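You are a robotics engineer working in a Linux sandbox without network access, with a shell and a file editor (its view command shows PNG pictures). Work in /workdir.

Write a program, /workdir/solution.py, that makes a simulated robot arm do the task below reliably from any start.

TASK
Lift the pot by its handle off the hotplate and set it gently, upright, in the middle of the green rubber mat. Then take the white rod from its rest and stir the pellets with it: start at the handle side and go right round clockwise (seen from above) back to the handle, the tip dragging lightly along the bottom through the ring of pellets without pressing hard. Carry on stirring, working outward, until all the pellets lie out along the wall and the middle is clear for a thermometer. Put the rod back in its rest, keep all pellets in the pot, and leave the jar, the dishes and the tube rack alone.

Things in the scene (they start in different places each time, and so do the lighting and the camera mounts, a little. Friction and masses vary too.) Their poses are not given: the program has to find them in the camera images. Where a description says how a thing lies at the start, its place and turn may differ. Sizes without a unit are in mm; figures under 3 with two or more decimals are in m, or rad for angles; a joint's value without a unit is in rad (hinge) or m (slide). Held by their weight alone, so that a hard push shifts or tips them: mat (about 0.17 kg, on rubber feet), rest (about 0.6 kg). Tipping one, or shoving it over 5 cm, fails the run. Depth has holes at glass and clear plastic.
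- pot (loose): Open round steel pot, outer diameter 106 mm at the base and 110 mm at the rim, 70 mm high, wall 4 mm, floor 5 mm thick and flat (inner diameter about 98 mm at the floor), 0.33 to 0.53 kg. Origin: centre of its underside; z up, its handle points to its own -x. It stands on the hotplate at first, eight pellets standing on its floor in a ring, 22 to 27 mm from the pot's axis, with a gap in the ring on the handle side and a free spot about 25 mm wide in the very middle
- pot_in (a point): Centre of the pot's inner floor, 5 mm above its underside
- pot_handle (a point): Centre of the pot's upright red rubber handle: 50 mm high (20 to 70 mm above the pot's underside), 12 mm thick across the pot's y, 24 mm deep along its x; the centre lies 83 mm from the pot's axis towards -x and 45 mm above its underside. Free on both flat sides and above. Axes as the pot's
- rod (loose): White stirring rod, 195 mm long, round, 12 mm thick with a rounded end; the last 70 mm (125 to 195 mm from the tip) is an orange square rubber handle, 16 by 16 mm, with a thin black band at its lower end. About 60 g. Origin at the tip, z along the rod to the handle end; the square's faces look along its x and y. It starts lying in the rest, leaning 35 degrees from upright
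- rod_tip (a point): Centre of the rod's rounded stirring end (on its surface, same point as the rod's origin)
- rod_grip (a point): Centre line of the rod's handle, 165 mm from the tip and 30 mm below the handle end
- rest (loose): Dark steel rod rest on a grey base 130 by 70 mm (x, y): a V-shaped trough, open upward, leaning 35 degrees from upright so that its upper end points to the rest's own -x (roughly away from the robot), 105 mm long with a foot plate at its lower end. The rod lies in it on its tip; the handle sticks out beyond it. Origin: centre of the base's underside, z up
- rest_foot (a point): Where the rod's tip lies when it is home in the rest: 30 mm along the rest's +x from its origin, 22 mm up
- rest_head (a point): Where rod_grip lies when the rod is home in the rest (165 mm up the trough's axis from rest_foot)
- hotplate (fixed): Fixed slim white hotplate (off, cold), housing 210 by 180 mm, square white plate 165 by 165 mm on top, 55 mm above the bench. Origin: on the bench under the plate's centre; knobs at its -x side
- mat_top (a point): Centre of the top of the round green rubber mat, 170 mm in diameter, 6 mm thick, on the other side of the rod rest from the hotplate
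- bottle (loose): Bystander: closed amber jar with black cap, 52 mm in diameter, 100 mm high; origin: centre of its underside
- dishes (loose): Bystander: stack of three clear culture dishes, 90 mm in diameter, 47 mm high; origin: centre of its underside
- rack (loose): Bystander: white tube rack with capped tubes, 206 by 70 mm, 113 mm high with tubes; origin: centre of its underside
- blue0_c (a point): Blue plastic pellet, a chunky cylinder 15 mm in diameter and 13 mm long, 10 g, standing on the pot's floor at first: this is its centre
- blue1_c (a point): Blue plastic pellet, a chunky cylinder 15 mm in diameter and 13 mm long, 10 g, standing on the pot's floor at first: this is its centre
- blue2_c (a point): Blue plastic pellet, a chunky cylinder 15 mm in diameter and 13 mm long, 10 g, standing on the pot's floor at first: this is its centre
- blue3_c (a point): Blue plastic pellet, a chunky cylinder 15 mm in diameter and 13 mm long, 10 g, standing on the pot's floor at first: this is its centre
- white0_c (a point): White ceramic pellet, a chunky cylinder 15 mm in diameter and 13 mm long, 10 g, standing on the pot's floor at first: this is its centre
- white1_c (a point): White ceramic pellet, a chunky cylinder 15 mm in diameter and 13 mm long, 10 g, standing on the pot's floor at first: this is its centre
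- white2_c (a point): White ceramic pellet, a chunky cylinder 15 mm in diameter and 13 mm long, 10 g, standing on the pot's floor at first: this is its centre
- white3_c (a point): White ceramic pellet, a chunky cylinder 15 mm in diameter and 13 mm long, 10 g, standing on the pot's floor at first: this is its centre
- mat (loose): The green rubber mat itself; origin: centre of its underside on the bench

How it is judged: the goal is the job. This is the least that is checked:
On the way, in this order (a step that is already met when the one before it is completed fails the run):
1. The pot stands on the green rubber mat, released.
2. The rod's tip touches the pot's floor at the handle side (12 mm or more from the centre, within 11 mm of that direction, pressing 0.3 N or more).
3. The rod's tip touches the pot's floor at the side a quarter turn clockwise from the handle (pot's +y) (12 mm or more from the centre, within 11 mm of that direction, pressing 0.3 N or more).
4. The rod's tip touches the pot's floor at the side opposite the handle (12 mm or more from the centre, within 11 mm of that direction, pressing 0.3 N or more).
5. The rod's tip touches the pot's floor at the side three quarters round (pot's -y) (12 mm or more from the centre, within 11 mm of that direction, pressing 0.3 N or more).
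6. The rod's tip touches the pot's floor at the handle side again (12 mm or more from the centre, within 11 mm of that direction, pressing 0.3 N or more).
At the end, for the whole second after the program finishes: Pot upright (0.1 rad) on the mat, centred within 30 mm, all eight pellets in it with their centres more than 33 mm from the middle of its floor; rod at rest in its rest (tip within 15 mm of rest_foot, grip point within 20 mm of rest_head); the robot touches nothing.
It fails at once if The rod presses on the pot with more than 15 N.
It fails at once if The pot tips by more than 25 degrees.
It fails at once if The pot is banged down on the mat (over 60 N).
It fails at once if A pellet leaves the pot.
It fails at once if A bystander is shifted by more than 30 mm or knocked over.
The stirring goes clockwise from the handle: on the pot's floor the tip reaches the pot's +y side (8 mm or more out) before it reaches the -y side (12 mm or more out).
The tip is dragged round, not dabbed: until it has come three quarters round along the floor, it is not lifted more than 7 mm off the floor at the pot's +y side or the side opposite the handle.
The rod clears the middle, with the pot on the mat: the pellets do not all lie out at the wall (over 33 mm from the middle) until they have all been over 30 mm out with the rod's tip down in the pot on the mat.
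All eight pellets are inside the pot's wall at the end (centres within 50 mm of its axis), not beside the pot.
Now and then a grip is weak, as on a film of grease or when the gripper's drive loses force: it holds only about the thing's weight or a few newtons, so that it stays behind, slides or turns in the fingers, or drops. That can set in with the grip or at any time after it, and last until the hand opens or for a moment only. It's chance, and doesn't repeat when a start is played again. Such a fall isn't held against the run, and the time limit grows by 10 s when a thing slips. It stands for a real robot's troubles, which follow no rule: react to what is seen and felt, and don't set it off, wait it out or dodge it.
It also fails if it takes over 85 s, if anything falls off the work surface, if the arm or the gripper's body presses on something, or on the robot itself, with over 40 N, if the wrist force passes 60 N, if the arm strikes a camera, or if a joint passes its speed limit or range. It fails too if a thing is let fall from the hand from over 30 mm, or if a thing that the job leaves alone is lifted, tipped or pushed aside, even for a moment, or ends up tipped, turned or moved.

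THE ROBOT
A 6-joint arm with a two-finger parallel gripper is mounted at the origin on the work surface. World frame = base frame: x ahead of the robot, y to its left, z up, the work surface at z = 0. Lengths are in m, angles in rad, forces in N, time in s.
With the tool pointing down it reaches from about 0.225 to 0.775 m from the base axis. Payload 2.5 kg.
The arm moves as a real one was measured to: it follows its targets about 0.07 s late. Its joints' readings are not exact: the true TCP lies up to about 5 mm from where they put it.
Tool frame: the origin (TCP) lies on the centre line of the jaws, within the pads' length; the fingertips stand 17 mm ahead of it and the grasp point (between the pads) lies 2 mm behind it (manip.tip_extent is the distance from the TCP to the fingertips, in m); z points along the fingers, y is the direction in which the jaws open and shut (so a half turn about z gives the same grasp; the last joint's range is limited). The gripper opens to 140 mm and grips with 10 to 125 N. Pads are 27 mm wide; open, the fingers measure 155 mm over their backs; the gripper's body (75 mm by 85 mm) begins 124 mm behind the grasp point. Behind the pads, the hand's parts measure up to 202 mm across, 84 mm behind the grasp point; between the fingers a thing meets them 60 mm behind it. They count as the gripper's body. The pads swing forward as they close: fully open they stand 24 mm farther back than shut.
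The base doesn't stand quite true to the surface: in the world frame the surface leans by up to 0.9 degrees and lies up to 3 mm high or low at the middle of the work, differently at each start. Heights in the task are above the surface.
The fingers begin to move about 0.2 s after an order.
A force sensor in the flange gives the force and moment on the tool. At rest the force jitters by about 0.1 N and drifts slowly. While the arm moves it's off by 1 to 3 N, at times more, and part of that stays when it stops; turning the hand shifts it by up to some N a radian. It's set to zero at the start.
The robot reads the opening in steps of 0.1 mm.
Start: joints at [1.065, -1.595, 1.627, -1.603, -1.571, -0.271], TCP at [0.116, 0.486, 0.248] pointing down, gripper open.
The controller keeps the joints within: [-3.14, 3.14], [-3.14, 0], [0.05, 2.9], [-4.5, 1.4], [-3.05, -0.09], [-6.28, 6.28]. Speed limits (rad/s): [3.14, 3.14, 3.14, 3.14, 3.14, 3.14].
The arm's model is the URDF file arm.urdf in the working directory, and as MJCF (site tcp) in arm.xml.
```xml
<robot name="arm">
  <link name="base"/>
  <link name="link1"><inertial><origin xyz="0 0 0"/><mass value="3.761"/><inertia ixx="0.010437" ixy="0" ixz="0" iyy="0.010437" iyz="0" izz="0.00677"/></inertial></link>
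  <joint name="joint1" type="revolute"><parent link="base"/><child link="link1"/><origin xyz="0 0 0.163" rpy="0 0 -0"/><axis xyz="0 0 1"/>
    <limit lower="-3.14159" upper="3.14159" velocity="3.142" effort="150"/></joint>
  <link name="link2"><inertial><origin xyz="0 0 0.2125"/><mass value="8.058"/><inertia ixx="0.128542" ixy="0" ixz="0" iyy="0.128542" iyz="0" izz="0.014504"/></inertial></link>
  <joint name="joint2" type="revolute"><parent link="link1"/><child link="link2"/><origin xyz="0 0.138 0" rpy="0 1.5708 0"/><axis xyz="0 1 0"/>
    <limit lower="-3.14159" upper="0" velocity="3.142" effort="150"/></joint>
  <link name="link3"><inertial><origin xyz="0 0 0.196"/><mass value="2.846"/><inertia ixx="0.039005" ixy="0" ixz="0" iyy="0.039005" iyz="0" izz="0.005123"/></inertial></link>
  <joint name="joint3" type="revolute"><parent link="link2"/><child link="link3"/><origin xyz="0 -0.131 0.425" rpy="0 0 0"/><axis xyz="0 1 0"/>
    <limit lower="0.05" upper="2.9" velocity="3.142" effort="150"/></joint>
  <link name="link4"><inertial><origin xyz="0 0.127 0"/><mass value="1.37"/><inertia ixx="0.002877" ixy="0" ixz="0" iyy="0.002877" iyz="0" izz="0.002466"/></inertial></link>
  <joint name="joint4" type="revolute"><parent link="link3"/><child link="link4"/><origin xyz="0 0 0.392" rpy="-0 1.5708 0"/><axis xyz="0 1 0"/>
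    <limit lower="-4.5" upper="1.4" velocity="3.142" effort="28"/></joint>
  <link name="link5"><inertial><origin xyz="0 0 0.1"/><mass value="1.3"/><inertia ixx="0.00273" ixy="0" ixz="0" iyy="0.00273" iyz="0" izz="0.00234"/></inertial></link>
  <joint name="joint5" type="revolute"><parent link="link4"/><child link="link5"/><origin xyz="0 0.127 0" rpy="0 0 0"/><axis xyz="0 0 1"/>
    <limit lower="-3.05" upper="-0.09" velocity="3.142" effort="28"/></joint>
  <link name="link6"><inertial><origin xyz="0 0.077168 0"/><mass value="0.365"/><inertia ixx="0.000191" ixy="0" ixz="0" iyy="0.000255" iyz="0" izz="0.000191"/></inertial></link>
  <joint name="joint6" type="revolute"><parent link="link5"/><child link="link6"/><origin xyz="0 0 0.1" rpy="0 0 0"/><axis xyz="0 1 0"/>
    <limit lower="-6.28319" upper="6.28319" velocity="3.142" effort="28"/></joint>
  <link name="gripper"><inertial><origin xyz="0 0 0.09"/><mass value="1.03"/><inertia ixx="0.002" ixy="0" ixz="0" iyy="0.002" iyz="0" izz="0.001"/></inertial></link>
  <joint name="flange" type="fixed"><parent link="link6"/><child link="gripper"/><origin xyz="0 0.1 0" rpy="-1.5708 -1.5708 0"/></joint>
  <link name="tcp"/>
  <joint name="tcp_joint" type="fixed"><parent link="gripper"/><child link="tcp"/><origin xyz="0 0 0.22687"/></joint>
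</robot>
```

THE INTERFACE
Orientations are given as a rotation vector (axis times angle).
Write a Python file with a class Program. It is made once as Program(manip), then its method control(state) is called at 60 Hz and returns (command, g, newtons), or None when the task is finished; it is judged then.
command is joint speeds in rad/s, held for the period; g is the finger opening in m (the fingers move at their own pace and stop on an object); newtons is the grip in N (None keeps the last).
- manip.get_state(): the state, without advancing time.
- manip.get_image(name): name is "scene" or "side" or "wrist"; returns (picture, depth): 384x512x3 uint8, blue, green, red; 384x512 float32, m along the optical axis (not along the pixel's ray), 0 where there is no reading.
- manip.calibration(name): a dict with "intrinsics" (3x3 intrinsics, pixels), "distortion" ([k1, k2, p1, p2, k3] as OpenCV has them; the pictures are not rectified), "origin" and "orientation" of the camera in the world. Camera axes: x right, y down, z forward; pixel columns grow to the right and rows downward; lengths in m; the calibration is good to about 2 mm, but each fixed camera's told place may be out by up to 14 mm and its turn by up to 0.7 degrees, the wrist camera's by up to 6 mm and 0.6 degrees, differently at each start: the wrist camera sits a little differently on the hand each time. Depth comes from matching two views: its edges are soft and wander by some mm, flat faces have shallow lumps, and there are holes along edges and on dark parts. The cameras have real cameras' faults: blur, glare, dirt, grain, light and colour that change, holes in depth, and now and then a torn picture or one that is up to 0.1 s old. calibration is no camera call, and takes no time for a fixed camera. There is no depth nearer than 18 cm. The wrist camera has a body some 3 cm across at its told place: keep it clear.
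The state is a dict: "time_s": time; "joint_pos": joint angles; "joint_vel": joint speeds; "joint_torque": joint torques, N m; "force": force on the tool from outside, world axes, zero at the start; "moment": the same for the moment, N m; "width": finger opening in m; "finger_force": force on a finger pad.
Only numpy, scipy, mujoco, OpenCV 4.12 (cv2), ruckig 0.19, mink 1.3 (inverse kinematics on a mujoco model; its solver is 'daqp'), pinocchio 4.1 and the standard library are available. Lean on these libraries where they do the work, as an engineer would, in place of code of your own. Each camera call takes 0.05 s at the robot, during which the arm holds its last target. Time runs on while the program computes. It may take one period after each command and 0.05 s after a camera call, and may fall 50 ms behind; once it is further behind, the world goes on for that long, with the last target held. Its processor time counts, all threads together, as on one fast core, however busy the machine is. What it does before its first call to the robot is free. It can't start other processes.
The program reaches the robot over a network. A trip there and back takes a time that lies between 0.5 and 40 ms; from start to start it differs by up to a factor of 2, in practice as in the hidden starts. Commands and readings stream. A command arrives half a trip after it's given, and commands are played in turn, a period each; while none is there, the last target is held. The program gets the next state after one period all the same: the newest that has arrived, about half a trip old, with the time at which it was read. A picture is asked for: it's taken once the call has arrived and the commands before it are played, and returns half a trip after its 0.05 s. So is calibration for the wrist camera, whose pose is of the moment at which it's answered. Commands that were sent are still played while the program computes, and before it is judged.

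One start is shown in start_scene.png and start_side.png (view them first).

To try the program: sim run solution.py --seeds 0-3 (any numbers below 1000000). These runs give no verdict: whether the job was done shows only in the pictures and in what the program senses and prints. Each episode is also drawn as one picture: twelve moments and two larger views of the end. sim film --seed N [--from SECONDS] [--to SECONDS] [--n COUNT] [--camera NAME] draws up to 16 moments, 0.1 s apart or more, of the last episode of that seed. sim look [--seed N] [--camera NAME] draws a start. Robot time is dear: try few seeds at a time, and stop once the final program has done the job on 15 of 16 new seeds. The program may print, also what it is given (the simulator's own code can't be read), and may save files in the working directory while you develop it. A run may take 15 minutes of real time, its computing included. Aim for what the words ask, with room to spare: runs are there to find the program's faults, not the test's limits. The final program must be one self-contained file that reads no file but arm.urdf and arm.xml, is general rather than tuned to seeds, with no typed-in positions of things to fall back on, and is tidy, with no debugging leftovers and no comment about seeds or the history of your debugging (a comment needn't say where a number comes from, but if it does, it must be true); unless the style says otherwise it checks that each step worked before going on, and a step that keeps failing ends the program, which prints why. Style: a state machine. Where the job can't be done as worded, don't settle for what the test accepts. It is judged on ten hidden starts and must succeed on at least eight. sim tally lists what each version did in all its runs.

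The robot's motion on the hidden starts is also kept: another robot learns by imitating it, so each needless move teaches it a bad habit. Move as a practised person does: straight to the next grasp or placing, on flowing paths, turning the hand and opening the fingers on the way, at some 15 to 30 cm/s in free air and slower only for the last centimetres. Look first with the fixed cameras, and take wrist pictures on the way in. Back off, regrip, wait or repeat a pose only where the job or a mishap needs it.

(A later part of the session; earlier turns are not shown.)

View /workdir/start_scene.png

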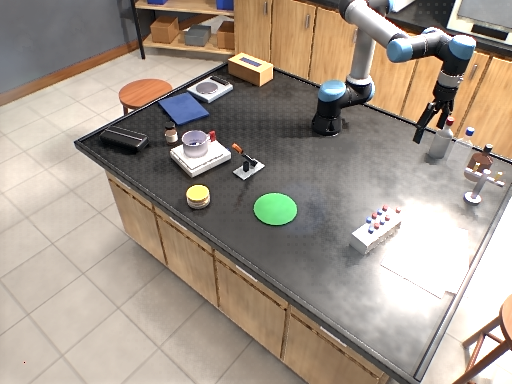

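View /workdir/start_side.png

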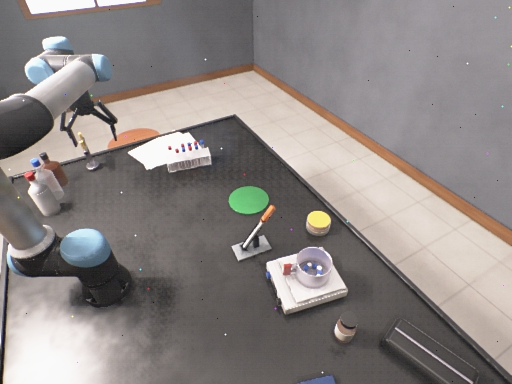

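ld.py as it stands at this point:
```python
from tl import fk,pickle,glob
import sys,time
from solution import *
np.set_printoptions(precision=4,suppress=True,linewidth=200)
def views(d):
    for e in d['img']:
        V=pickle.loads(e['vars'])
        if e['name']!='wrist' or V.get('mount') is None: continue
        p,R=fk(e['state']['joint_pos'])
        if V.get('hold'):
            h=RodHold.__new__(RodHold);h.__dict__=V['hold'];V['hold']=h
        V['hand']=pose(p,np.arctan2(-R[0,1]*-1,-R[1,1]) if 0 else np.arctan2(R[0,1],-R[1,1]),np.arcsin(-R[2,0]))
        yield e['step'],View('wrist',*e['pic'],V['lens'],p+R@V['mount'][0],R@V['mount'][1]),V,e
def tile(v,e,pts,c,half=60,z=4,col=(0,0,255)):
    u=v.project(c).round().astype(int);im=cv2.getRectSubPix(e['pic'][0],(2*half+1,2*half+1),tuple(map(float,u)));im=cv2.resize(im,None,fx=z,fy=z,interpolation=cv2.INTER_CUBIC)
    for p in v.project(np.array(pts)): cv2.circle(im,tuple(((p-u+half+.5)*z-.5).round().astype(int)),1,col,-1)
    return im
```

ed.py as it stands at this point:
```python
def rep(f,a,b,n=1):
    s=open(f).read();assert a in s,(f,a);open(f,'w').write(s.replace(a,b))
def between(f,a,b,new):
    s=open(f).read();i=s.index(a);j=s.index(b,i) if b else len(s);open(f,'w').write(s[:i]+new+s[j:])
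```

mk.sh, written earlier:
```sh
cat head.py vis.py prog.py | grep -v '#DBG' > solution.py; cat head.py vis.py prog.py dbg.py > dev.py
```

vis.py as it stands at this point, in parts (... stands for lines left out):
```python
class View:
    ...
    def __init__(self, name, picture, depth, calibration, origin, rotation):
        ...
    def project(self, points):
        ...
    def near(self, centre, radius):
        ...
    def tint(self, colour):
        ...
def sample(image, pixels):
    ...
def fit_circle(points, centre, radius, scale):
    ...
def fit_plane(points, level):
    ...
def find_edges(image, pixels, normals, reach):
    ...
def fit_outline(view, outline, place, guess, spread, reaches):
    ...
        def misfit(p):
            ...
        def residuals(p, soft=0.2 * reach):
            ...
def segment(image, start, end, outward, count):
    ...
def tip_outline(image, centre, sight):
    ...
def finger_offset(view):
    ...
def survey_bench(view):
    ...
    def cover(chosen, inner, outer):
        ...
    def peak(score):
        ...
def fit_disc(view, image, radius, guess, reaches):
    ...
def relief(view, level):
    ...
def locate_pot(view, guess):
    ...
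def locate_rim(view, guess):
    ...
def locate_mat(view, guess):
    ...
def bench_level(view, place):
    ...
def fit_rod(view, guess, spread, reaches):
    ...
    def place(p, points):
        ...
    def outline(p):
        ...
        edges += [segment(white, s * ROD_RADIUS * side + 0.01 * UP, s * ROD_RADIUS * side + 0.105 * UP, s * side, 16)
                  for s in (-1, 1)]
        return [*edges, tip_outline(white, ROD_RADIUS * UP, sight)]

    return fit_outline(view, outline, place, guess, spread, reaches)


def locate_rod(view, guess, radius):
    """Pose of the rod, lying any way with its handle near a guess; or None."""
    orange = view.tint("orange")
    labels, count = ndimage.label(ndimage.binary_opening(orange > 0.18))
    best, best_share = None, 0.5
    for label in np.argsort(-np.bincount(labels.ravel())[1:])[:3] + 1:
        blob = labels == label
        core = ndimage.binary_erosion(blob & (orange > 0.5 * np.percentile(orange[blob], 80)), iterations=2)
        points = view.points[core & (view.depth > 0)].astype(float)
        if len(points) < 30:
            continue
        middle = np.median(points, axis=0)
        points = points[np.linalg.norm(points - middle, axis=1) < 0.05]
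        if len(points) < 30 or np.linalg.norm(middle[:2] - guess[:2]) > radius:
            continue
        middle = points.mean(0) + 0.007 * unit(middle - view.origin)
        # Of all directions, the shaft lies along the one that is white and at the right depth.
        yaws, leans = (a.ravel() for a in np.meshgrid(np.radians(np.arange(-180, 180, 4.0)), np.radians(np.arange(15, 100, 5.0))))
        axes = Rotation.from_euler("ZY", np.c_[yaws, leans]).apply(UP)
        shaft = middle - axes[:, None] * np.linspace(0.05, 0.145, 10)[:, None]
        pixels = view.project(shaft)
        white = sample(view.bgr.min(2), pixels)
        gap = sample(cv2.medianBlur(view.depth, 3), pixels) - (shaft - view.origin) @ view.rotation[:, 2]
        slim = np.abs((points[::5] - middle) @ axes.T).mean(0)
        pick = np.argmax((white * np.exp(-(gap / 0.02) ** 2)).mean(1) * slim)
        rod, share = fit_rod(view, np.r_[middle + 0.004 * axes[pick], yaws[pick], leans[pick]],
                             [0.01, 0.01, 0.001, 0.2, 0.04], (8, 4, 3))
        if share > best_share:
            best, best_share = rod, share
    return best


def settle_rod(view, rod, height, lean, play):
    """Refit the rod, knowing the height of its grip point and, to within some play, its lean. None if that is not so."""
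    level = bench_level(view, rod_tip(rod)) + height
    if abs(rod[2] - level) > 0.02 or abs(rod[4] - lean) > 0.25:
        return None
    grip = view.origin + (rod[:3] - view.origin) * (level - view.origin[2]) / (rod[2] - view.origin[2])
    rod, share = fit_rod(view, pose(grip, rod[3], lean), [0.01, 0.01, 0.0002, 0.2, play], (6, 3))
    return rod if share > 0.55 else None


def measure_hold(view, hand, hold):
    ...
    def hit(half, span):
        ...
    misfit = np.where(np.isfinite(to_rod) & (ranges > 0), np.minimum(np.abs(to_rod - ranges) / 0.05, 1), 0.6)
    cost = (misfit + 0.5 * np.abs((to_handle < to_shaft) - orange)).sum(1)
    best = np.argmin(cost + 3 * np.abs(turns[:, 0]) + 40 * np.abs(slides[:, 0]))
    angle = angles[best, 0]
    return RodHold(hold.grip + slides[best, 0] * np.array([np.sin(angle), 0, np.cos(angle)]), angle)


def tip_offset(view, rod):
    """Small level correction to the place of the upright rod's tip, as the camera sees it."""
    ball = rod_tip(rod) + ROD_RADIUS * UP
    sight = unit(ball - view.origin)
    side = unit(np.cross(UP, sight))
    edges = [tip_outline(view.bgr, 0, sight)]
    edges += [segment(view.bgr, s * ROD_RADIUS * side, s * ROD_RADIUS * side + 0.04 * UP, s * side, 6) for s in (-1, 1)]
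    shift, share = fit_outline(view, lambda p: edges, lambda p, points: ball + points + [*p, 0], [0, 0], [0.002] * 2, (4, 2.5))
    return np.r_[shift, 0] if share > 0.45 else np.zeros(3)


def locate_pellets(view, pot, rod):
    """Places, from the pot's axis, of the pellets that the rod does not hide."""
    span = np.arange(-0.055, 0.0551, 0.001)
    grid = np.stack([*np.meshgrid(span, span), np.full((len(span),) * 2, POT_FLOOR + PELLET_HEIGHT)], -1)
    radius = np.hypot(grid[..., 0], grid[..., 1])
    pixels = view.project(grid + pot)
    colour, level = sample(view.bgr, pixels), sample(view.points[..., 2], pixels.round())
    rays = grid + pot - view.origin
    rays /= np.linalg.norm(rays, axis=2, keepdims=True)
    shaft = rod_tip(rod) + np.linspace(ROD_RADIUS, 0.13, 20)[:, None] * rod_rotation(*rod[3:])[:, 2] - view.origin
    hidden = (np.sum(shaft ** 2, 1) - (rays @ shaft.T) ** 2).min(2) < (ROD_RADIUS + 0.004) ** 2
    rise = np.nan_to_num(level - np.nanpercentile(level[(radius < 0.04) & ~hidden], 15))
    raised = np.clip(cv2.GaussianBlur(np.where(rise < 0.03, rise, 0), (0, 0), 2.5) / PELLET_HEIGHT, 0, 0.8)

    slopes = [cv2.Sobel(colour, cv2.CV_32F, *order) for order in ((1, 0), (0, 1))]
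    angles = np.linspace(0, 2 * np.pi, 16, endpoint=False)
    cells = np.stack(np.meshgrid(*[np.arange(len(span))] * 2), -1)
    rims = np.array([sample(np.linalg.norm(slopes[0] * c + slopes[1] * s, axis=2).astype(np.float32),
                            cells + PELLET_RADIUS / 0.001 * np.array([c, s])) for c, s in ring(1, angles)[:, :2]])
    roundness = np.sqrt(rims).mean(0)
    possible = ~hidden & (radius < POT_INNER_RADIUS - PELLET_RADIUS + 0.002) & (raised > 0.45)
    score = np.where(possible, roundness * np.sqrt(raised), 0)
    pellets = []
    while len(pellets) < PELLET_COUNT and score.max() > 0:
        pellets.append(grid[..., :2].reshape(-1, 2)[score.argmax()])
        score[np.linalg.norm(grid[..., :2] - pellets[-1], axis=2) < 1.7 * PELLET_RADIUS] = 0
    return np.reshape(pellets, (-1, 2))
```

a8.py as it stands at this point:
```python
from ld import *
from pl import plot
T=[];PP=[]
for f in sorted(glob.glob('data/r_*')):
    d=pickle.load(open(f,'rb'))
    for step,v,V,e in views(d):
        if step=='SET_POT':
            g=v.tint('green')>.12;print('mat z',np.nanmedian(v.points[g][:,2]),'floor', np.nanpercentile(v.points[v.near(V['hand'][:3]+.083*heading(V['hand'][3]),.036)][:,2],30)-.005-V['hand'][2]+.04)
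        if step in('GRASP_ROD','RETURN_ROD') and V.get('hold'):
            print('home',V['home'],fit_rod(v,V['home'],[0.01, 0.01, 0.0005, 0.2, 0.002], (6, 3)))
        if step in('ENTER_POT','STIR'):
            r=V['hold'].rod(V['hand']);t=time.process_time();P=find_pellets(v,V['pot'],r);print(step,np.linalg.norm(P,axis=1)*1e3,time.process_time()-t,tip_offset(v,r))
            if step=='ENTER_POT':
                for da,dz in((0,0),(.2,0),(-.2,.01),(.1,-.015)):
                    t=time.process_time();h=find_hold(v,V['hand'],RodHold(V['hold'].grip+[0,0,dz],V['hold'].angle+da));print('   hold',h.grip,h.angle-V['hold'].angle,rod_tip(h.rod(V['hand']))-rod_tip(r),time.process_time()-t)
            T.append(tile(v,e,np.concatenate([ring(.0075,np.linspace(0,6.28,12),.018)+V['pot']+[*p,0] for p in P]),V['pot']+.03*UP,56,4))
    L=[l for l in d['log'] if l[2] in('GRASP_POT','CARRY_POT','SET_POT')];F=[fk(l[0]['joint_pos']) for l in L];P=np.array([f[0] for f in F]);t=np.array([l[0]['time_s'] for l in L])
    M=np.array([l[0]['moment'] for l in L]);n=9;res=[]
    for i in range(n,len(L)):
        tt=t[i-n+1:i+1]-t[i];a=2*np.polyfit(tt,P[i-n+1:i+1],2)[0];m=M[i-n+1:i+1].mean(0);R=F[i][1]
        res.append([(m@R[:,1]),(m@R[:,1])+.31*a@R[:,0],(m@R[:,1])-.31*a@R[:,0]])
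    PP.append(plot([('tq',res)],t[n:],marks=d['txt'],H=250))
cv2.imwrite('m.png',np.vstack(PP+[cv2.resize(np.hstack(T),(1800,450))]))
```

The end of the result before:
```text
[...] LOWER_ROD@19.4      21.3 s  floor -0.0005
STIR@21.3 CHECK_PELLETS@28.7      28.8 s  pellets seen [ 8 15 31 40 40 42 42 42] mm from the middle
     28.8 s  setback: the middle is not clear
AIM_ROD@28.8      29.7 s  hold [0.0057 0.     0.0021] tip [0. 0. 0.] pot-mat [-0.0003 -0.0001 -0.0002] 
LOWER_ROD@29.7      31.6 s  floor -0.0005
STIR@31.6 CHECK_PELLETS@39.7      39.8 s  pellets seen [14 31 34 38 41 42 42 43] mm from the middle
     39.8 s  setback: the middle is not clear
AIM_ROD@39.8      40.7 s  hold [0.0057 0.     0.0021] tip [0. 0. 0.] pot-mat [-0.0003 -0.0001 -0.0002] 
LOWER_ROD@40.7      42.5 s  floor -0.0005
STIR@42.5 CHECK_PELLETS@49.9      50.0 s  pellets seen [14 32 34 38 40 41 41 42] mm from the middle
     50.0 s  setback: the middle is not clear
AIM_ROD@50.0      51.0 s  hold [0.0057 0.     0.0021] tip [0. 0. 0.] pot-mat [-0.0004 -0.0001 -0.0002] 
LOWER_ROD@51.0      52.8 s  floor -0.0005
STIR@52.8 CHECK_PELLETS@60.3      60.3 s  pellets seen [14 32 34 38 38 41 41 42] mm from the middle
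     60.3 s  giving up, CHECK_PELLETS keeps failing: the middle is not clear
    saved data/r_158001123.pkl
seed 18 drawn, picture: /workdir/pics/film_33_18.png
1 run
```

```bash
cd /workdir; cat > a15.py <<'E'
from ld import *
T=[]
d=pickle.load(open('data/r_156402742.pkl','rb'))
for step,v,V,e in list(views(d))[3:7]: T.append(e['pic'][0])
R=[np.hstack(T)];T=[]
d=pickle.load(open('data/r_158001123.pkl','rb'))
for step,v,V,e in views(d):
    if step in('AIM_ROD','CHECK_PELLETS'):
        P=locate_pellets(v,V['pot'],V['hold'].rod(V['hand']));T.append(cv2.resize(tile(v,e,np.concatenate([ring(.0075,np.linspace(0,6.28,12),.018)+V['pot']+[*p,0] for p in P]),V['pot']+.03*UP,56,4),(410,410)))
        if len(T)==2:
            h=cv2.applyColorMap(np.clip(np.nan_to_num(v.points[...,2]-V['pot'][2])/.03*255,0,255).astype(np.uint8),cv2.COLORMAP_TURBO);T.append(cv2.resize(tile(v,{'pic':[h]},[V['pot']],V['pot']+.03*UP,56,4),(410,410)))
R.append(np.hstack(T[:5])[:,:2048]);T=[]
d=pickle.load(open('data/r_157146395.pkl','rb'))
for step,v,V,e in list(views(d))[2:]:
    if step in('AIM_ROD','RESEAT_ROD'):
        r=V['hold'].rod(V['hand']);h=measure_hold(v,V['hand'],V['hold']);print(step,V['hold'].__dict__,h.__dict__)
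        T.append(cv2.resize(tile(v,e,[rod_tip(r),rod_tip(h.rod(V['hand']))],r[:3]-.04*UP,56,4),(410,410)))
R.append(np.hstack(T[:5])[:,:2048]);cv2.imwrite('m.png',np.vstack(R))
E
python a15.py
```

View /workdir/m.png

```text
AIM_ROD {'grip': array([0., 0., 0.]), 'angle': np.float64(0.052136927657650656)} {'grip': array([-0.0001,  0.    , -0.001 ]), 'angle': np.float64(0.052136927657650656)}
RESEAT_ROD {'grip': array([0., 0., 0.]), 'angle': np.float64(0.052136927657650656)} {'grip': array([-0.0001,  0.    , -0.001 ]), 'angle': np.float64(0.052136927657650656)}
AIM_ROD {'grip': array([0., 0., 0.]), 'angle': np.float64(0.1108378953728193)} {'grip': array([-0.0003,  0.    , -0.013 ]), 'angle': np.float64(0.02357143277310282)}
AIM_ROD {'grip': array([0., 0., 0.]), 'angle': np.float64(0.1099662311670373)} {'grip': array([-0.0003,  0.    , -0.013 ]), 'angle': np.float64(0.022699768567320824)}
AIM_ROD {'grip': array([0., 0., 0.]), 'angle': np.float64(0.11096991121967459)} {'grip': array([-0.0023,  0.    , -0.0158]), 'angle': np.float64(0.14587649625956117)}
AIM_ROD {'grip': array([0., 0., 0.]), 'angle': np.float64(0.07216830586469647)} {'grip': array([-0.0003,  0.    , -0.004 ]), 'angle': np.float64(0.07216830586469647)}
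```

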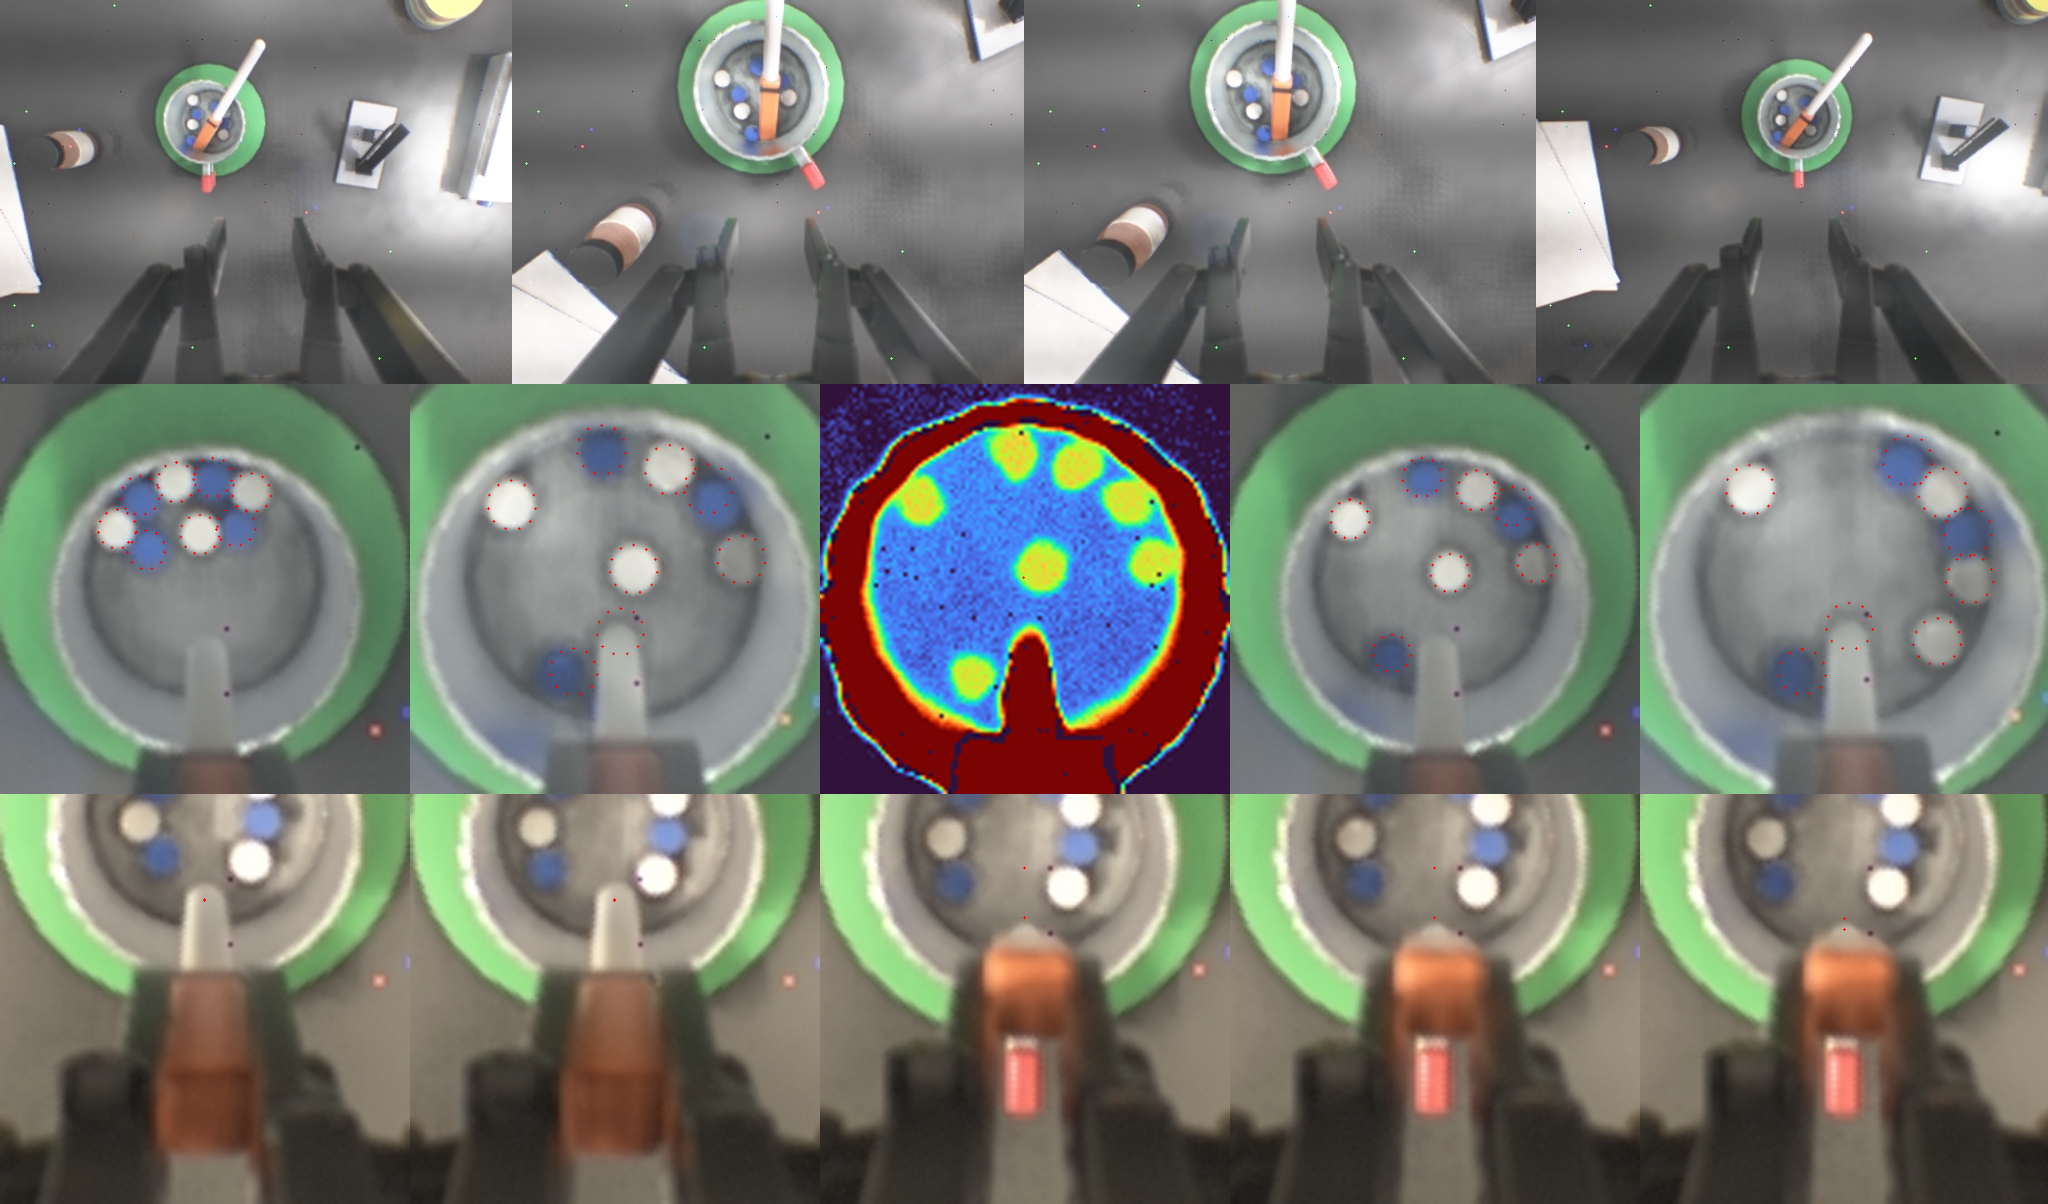

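```bash
cd /workdir; python - <<'E'
from ed import *
rep('vis.py','''def locate_rod(view''','''def rod_depth_error(view, rod):
    """Shift along the line of sight that puts the rod's handle at the depth where it is seen."""
    frame, sight = rod_rotation(*rod[3:]), unit(rod[:3] - view.origin)
    faces = np.array([frame[:, 0], -frame[:, 0], frame[:, 1], -frame[:, 1]])
    face = faces[np.argmin(faces @ sight)]
    points = rod[:3] + HANDLE_SIDE / 2 * face + np.linspace(-0.028, 0.024, 14)[:, None] * frame[:, 2]
    depths = sample(view.depth, view.project(points)[None].round())[0]
    errors = (depths - (points - view.origin) @ view.rotation[:, 2])[depths > 0]
    return np.median(errors) / (sight @ view.rotation[:, 2]) * sight if len(errors) > 4 else np.zeros(3)


def locate_rod(view''')
between('vis.py','        rod, share = fit_rod(view, np.r_[middle','        if share > best_share','''        rod = np.r_[middle, yaws[pick], leans[pick]]
        for reaches in ((8, 4), (4,), (3,)):
            rod, share = fit_rod(view, shifted(rod, rod_depth_error(view, rod)), [0.01, 0.01, 0.0005, 0.2, 0.06], reaches)
''')
rep('vis.py','''def settle_rod(view, rod, height, lean, play):
    """Refit the rod, knowing the height of its grip point and, to within some play, its lean. None if that is not so."""''','''def settle_rod(view, rod, height, lean):
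    """Refit the rod, knowing its lean and the height of its grip point. None if it does not lie so."""''')
rep('vis.py','0.2, play]','0.2, 0.002]')
between('vis.py','def tip_offset','def locate_pellets','''def tip_offset(view, rod):
    """Level offset at which the upright rod's tip is seen: roughly against the depth behind it, then by its edges."""
    ball = rod_tip(rod) + ROD_RADIUS * UP
    sight = unit(ball - view.origin)
    side = unit(np.cross(UP, sight))
    near = np.clip((ball - view.origin) @ view.rotation[:, 2] + 0.05 - view.depth, 0, 0.04).astype(np.float32)
    shift = np.zeros(2)
    for image, spread, reaches in ((near, 0.006, (10, 5)), (view.bgr, 0.002, (3.5, 2.5))):
        edges = [tip_outline(image, 0, sight)]
        edges += [segment(image, s * ROD_RADIUS * side, s * ROD_RADIUS * side + 0.04 * UP, s * side, 6) for s in (-1, 1)]
        found, share = fit_outline(view, lambda p: edges, lambda p, points: ball + points + [*p, 0], shift, [spread] * 2, reaches)
        print("   ", found, share)  #DBG2
        if share > 0.45:
            shift = found
    return np.r_[shift, 0]


''')
E
sh mk.sh; sed -i 's/^cat head.py vis.py prog.py | grep -v .#DBG. >/cat head.py vis.py prog.py | grep -v "#DBG$" >/' mk.sh; sh mk.sh; cat > a16.py <<'E'
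from ld import *
for f in sorted(glob.glob('data/r_*')+glob.glob('old/r_15[45]*')+glob.glob('old/r_1515*')):
    d=pickle.load(open(f,'rb'));print(f)
    for step,v,V,e in views(d):
        if step=='FIND_ROD' and 'rod' in sys.argv:
            t=time.process_time();r=locate_rod(v,V['rod'],.08);t=time.process_time()-t
            if r is None: print('  none');continue
            h=V['home'] if V['home'] is not None else settle_rod(v,r,REST_HEAD_HEIGHT,REST_LEAN);R=rod_rotation(*h[3:])
            print('  ','first' if V['home'] is None else '     ',((r-h)[:3]@R*1e3).round(1),((rod_tip(r)-rod_tip(h))@R*1e3).round(1),(r-h)[3:],round(t,2))
        if step=='AIM_ROD' and 'tip' in sys.argv: tip_offset(v,V['hold'].rod(V['hand']));print()
E
python a16.py rod; python a16.py tip | grep -v '^$' | paste - - - | head -40; python pl.py data/r_158001123.pkl 16.2 19.5
```

View /workdir/m.png

```text
data/r_156402742.pkl
   first [-0.3  0.   0.7] [-0.3 -0.   0.7] [ 0.0003 -0.0003] 0.07
         [   0.9  249.4 -150.9] [-89.  334.1 -95.3] [-0.556   0.7274] 0.23
  none
data/r_157146395.pkl
   first [ 0.3 -0.  -0.6] [ 0.3 -0.  -0.6] [-0.0002  0.    ] 0.12
         [  7.7  -1.1 -19.1] [-21.9   2.7 -16.4] [-0.032   0.1809] 0.14
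         [  7.6  -1.4 -19.1] [-21.9   2.8 -16.4] [-0.0357  0.1801] 0.14
         [  7.8  -1.5 -19.1] [-21.9   2.7 -16.4] [-0.0352  0.181 ] 0.14
         [ 1.2 -0.8  0.7] [-2.2  0.4  0.7] [-0.012   0.0207] 0.13
         [ 1.4 -0.8  0.3] [-2.2  0.2  0.3] [-0.0111  0.0215] 0.13
data/r_158001123.pkl
   first [-1.3 -0.1  1.8] [0.6 0.  1.8] [-0.0013 -0.0114] 0.12
old/r_151577503.pkl
   first [ 0.8 -0.1 -1.4] [-1.4  0.1 -1.4] [-0.0018  0.0132] 0.07
         [  8.5   1.  -20. ] [-22.9  -0.7 -17. ] [0.0146 0.1913] 0.07
old/r_154164505.pkl
   first [ 0.1  0.  -0.5] [ 0.5 -0.  -0.5] [ 0.0002 -0.0018] 0.07
         [ 4.3 -0.2 -0.2] [-6.2  0.5  0.1] [-0.0068  0.0639] 0.07
old/r_154172778.pkl
   first [ 0.6 -0.1 -1. ] [-0.3  0.  -1. ] [-0.001   0.0051] 0.12
         [ 3.3 -0.7 -1.4] [-4.6  0.1 -1.2] [-0.0085  0.048 ] 0.14
old/r_154203543.pkl
   first [ 0.   0.  -0.2] [-2.1  0.2 -0.2] [-0.0018  0.0125] 0.09
         [5.1 0.2 0.8] [-7.6  0.9  1.3] [-0.0071  0.0772] 0.12
old/r_154269725.pkl
   first [ 0.  -0.  -0.2] [ 0.2  0.  -0.2] [-0.0002 -0.0009] 0.14
         [2.1 0.9 1.5] [-2.9 -1.   1.6] [0.0191 0.0303] 0.09
old/r_155253589.pkl
   first [ 0.2  0.  -0.4] [-0.9 -0.  -0.4] [0.0003 0.007 ] 0.07
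         [ 0.9  0.2 -0.7] [-1.6 -0.1 -0.7] [0.0032 0.0154] 0.07
old/r_155264089.pkl
   first [-1.8 -0.1  3. ] [-0.2 -0.   3. ] [-0.0005 -0.0097] 0.07
         [-1.3  0.1 -0.5] [ 0.  -0.2 -0.5] [ 0.0031 -0.0077] 0.07
old/r_155264767.pkl
   first [-1.6  0.1  2.6] [-0.3  0.   2.6] [ 0.0012 -0.0079] 0.13
         [-0.4  0.2 -1.8] [-0.1  0.7 -1.8] [-0.0043 -0.002 ] 0.09
old/r_155331330.pkl
   first [ 1.2 -0.1 -4. ] [ 1.4 -0.1 -4. ] [-0.0004 -0.0013] 0.07
         [ 5.9 -0.8 -1.3] [-4.2  0.6 -1. ] [-0.0138  0.0614] 0.12
data/r_156402742.pkl	data/r_157146395.pkl	    [ 0.0019 -0.0006] 1.0
    [ 0.0007 -0.0001] 1.0	    [-0.0065 -0.0017] 0.36363636363636365	    [-0.0006 -0.0018] 0.6818181818181818
    [-0.0062  0.0062] 0.45454545454545453	    [-0.008  0.006] 0.6363636363636364	    [-0.0059 -0.0012] 0.45454545454545453
    [-0.0071 -0.0004] 0.8181818181818182	    [ 0.0014 -0.0004] 0.9090909090909091	    [ 0.0008 -0.0002] 1.0
data/r_158001123.pkl	    [ 0.0077 -0.0007] 0.9090909090909091	    [ 0.007  -0.0003] 0.9545454545454546
    [ 0.0075 -0.    ] 0.9090909090909091	    [ 0.0071 -0.0001] 1.0	    [ 0.0055 -0.0006] 0.9545454545454546
    [ 0.0068 -0.0002] 1.0	    [ 0.0062 -0.0005] 1.0	    [ 0.0066 -0.0003] 1.0
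old/r_151577503.pkl	    [ 0.0041 -0.0013] 0.9090909090909091	    [ 0.0056 -0.0011] 0.9090909090909091
    [ 0.0052 -0.0012] 0.7727272727272727	    [ 0.0041 -0.0018] 0.36363636363636365	old/r_154164505.pkl
    [0.0017 0.0012] 0.6818181818181818	    [0.0012 0.0007] 1.0	old/r_154172778.pkl
    [0.0003 0.0013] 0.6818181818181818	    [-0.0005  0.0006] 1.0	old/r_154203543.pkl
    [-0.0008 -0.0004] 0.7727272727272727	    [-0.0013 -0.0001] 0.5454545454545454	old/r_154269725.pkl
    [ 0.0004 -0.0007] 0.5909090909090909	    [ 0.0008 -0.0004] 1.0	old/r_155253589.pkl
    [0.0007 0.001 ] 0.6818181818181818	    [ 0.0011 -0.0005] 0.45454545454545453	old/r_155264089.pkl
    [ 0.0006 -0.0004] 0.7272727272727273	    [-0.0003 -0.0004] 0.9545454545454546	old/r_155264767.pkl
    [-0.      0.0008] 0.8636363636363636	    [-0.0005  0.0002] 1.0	old/r_155331330.pkl
    [ 0.0007 -0.    ] 0.8636363636363636	    [0.0003 0.0004] 0.8181818181818182
```

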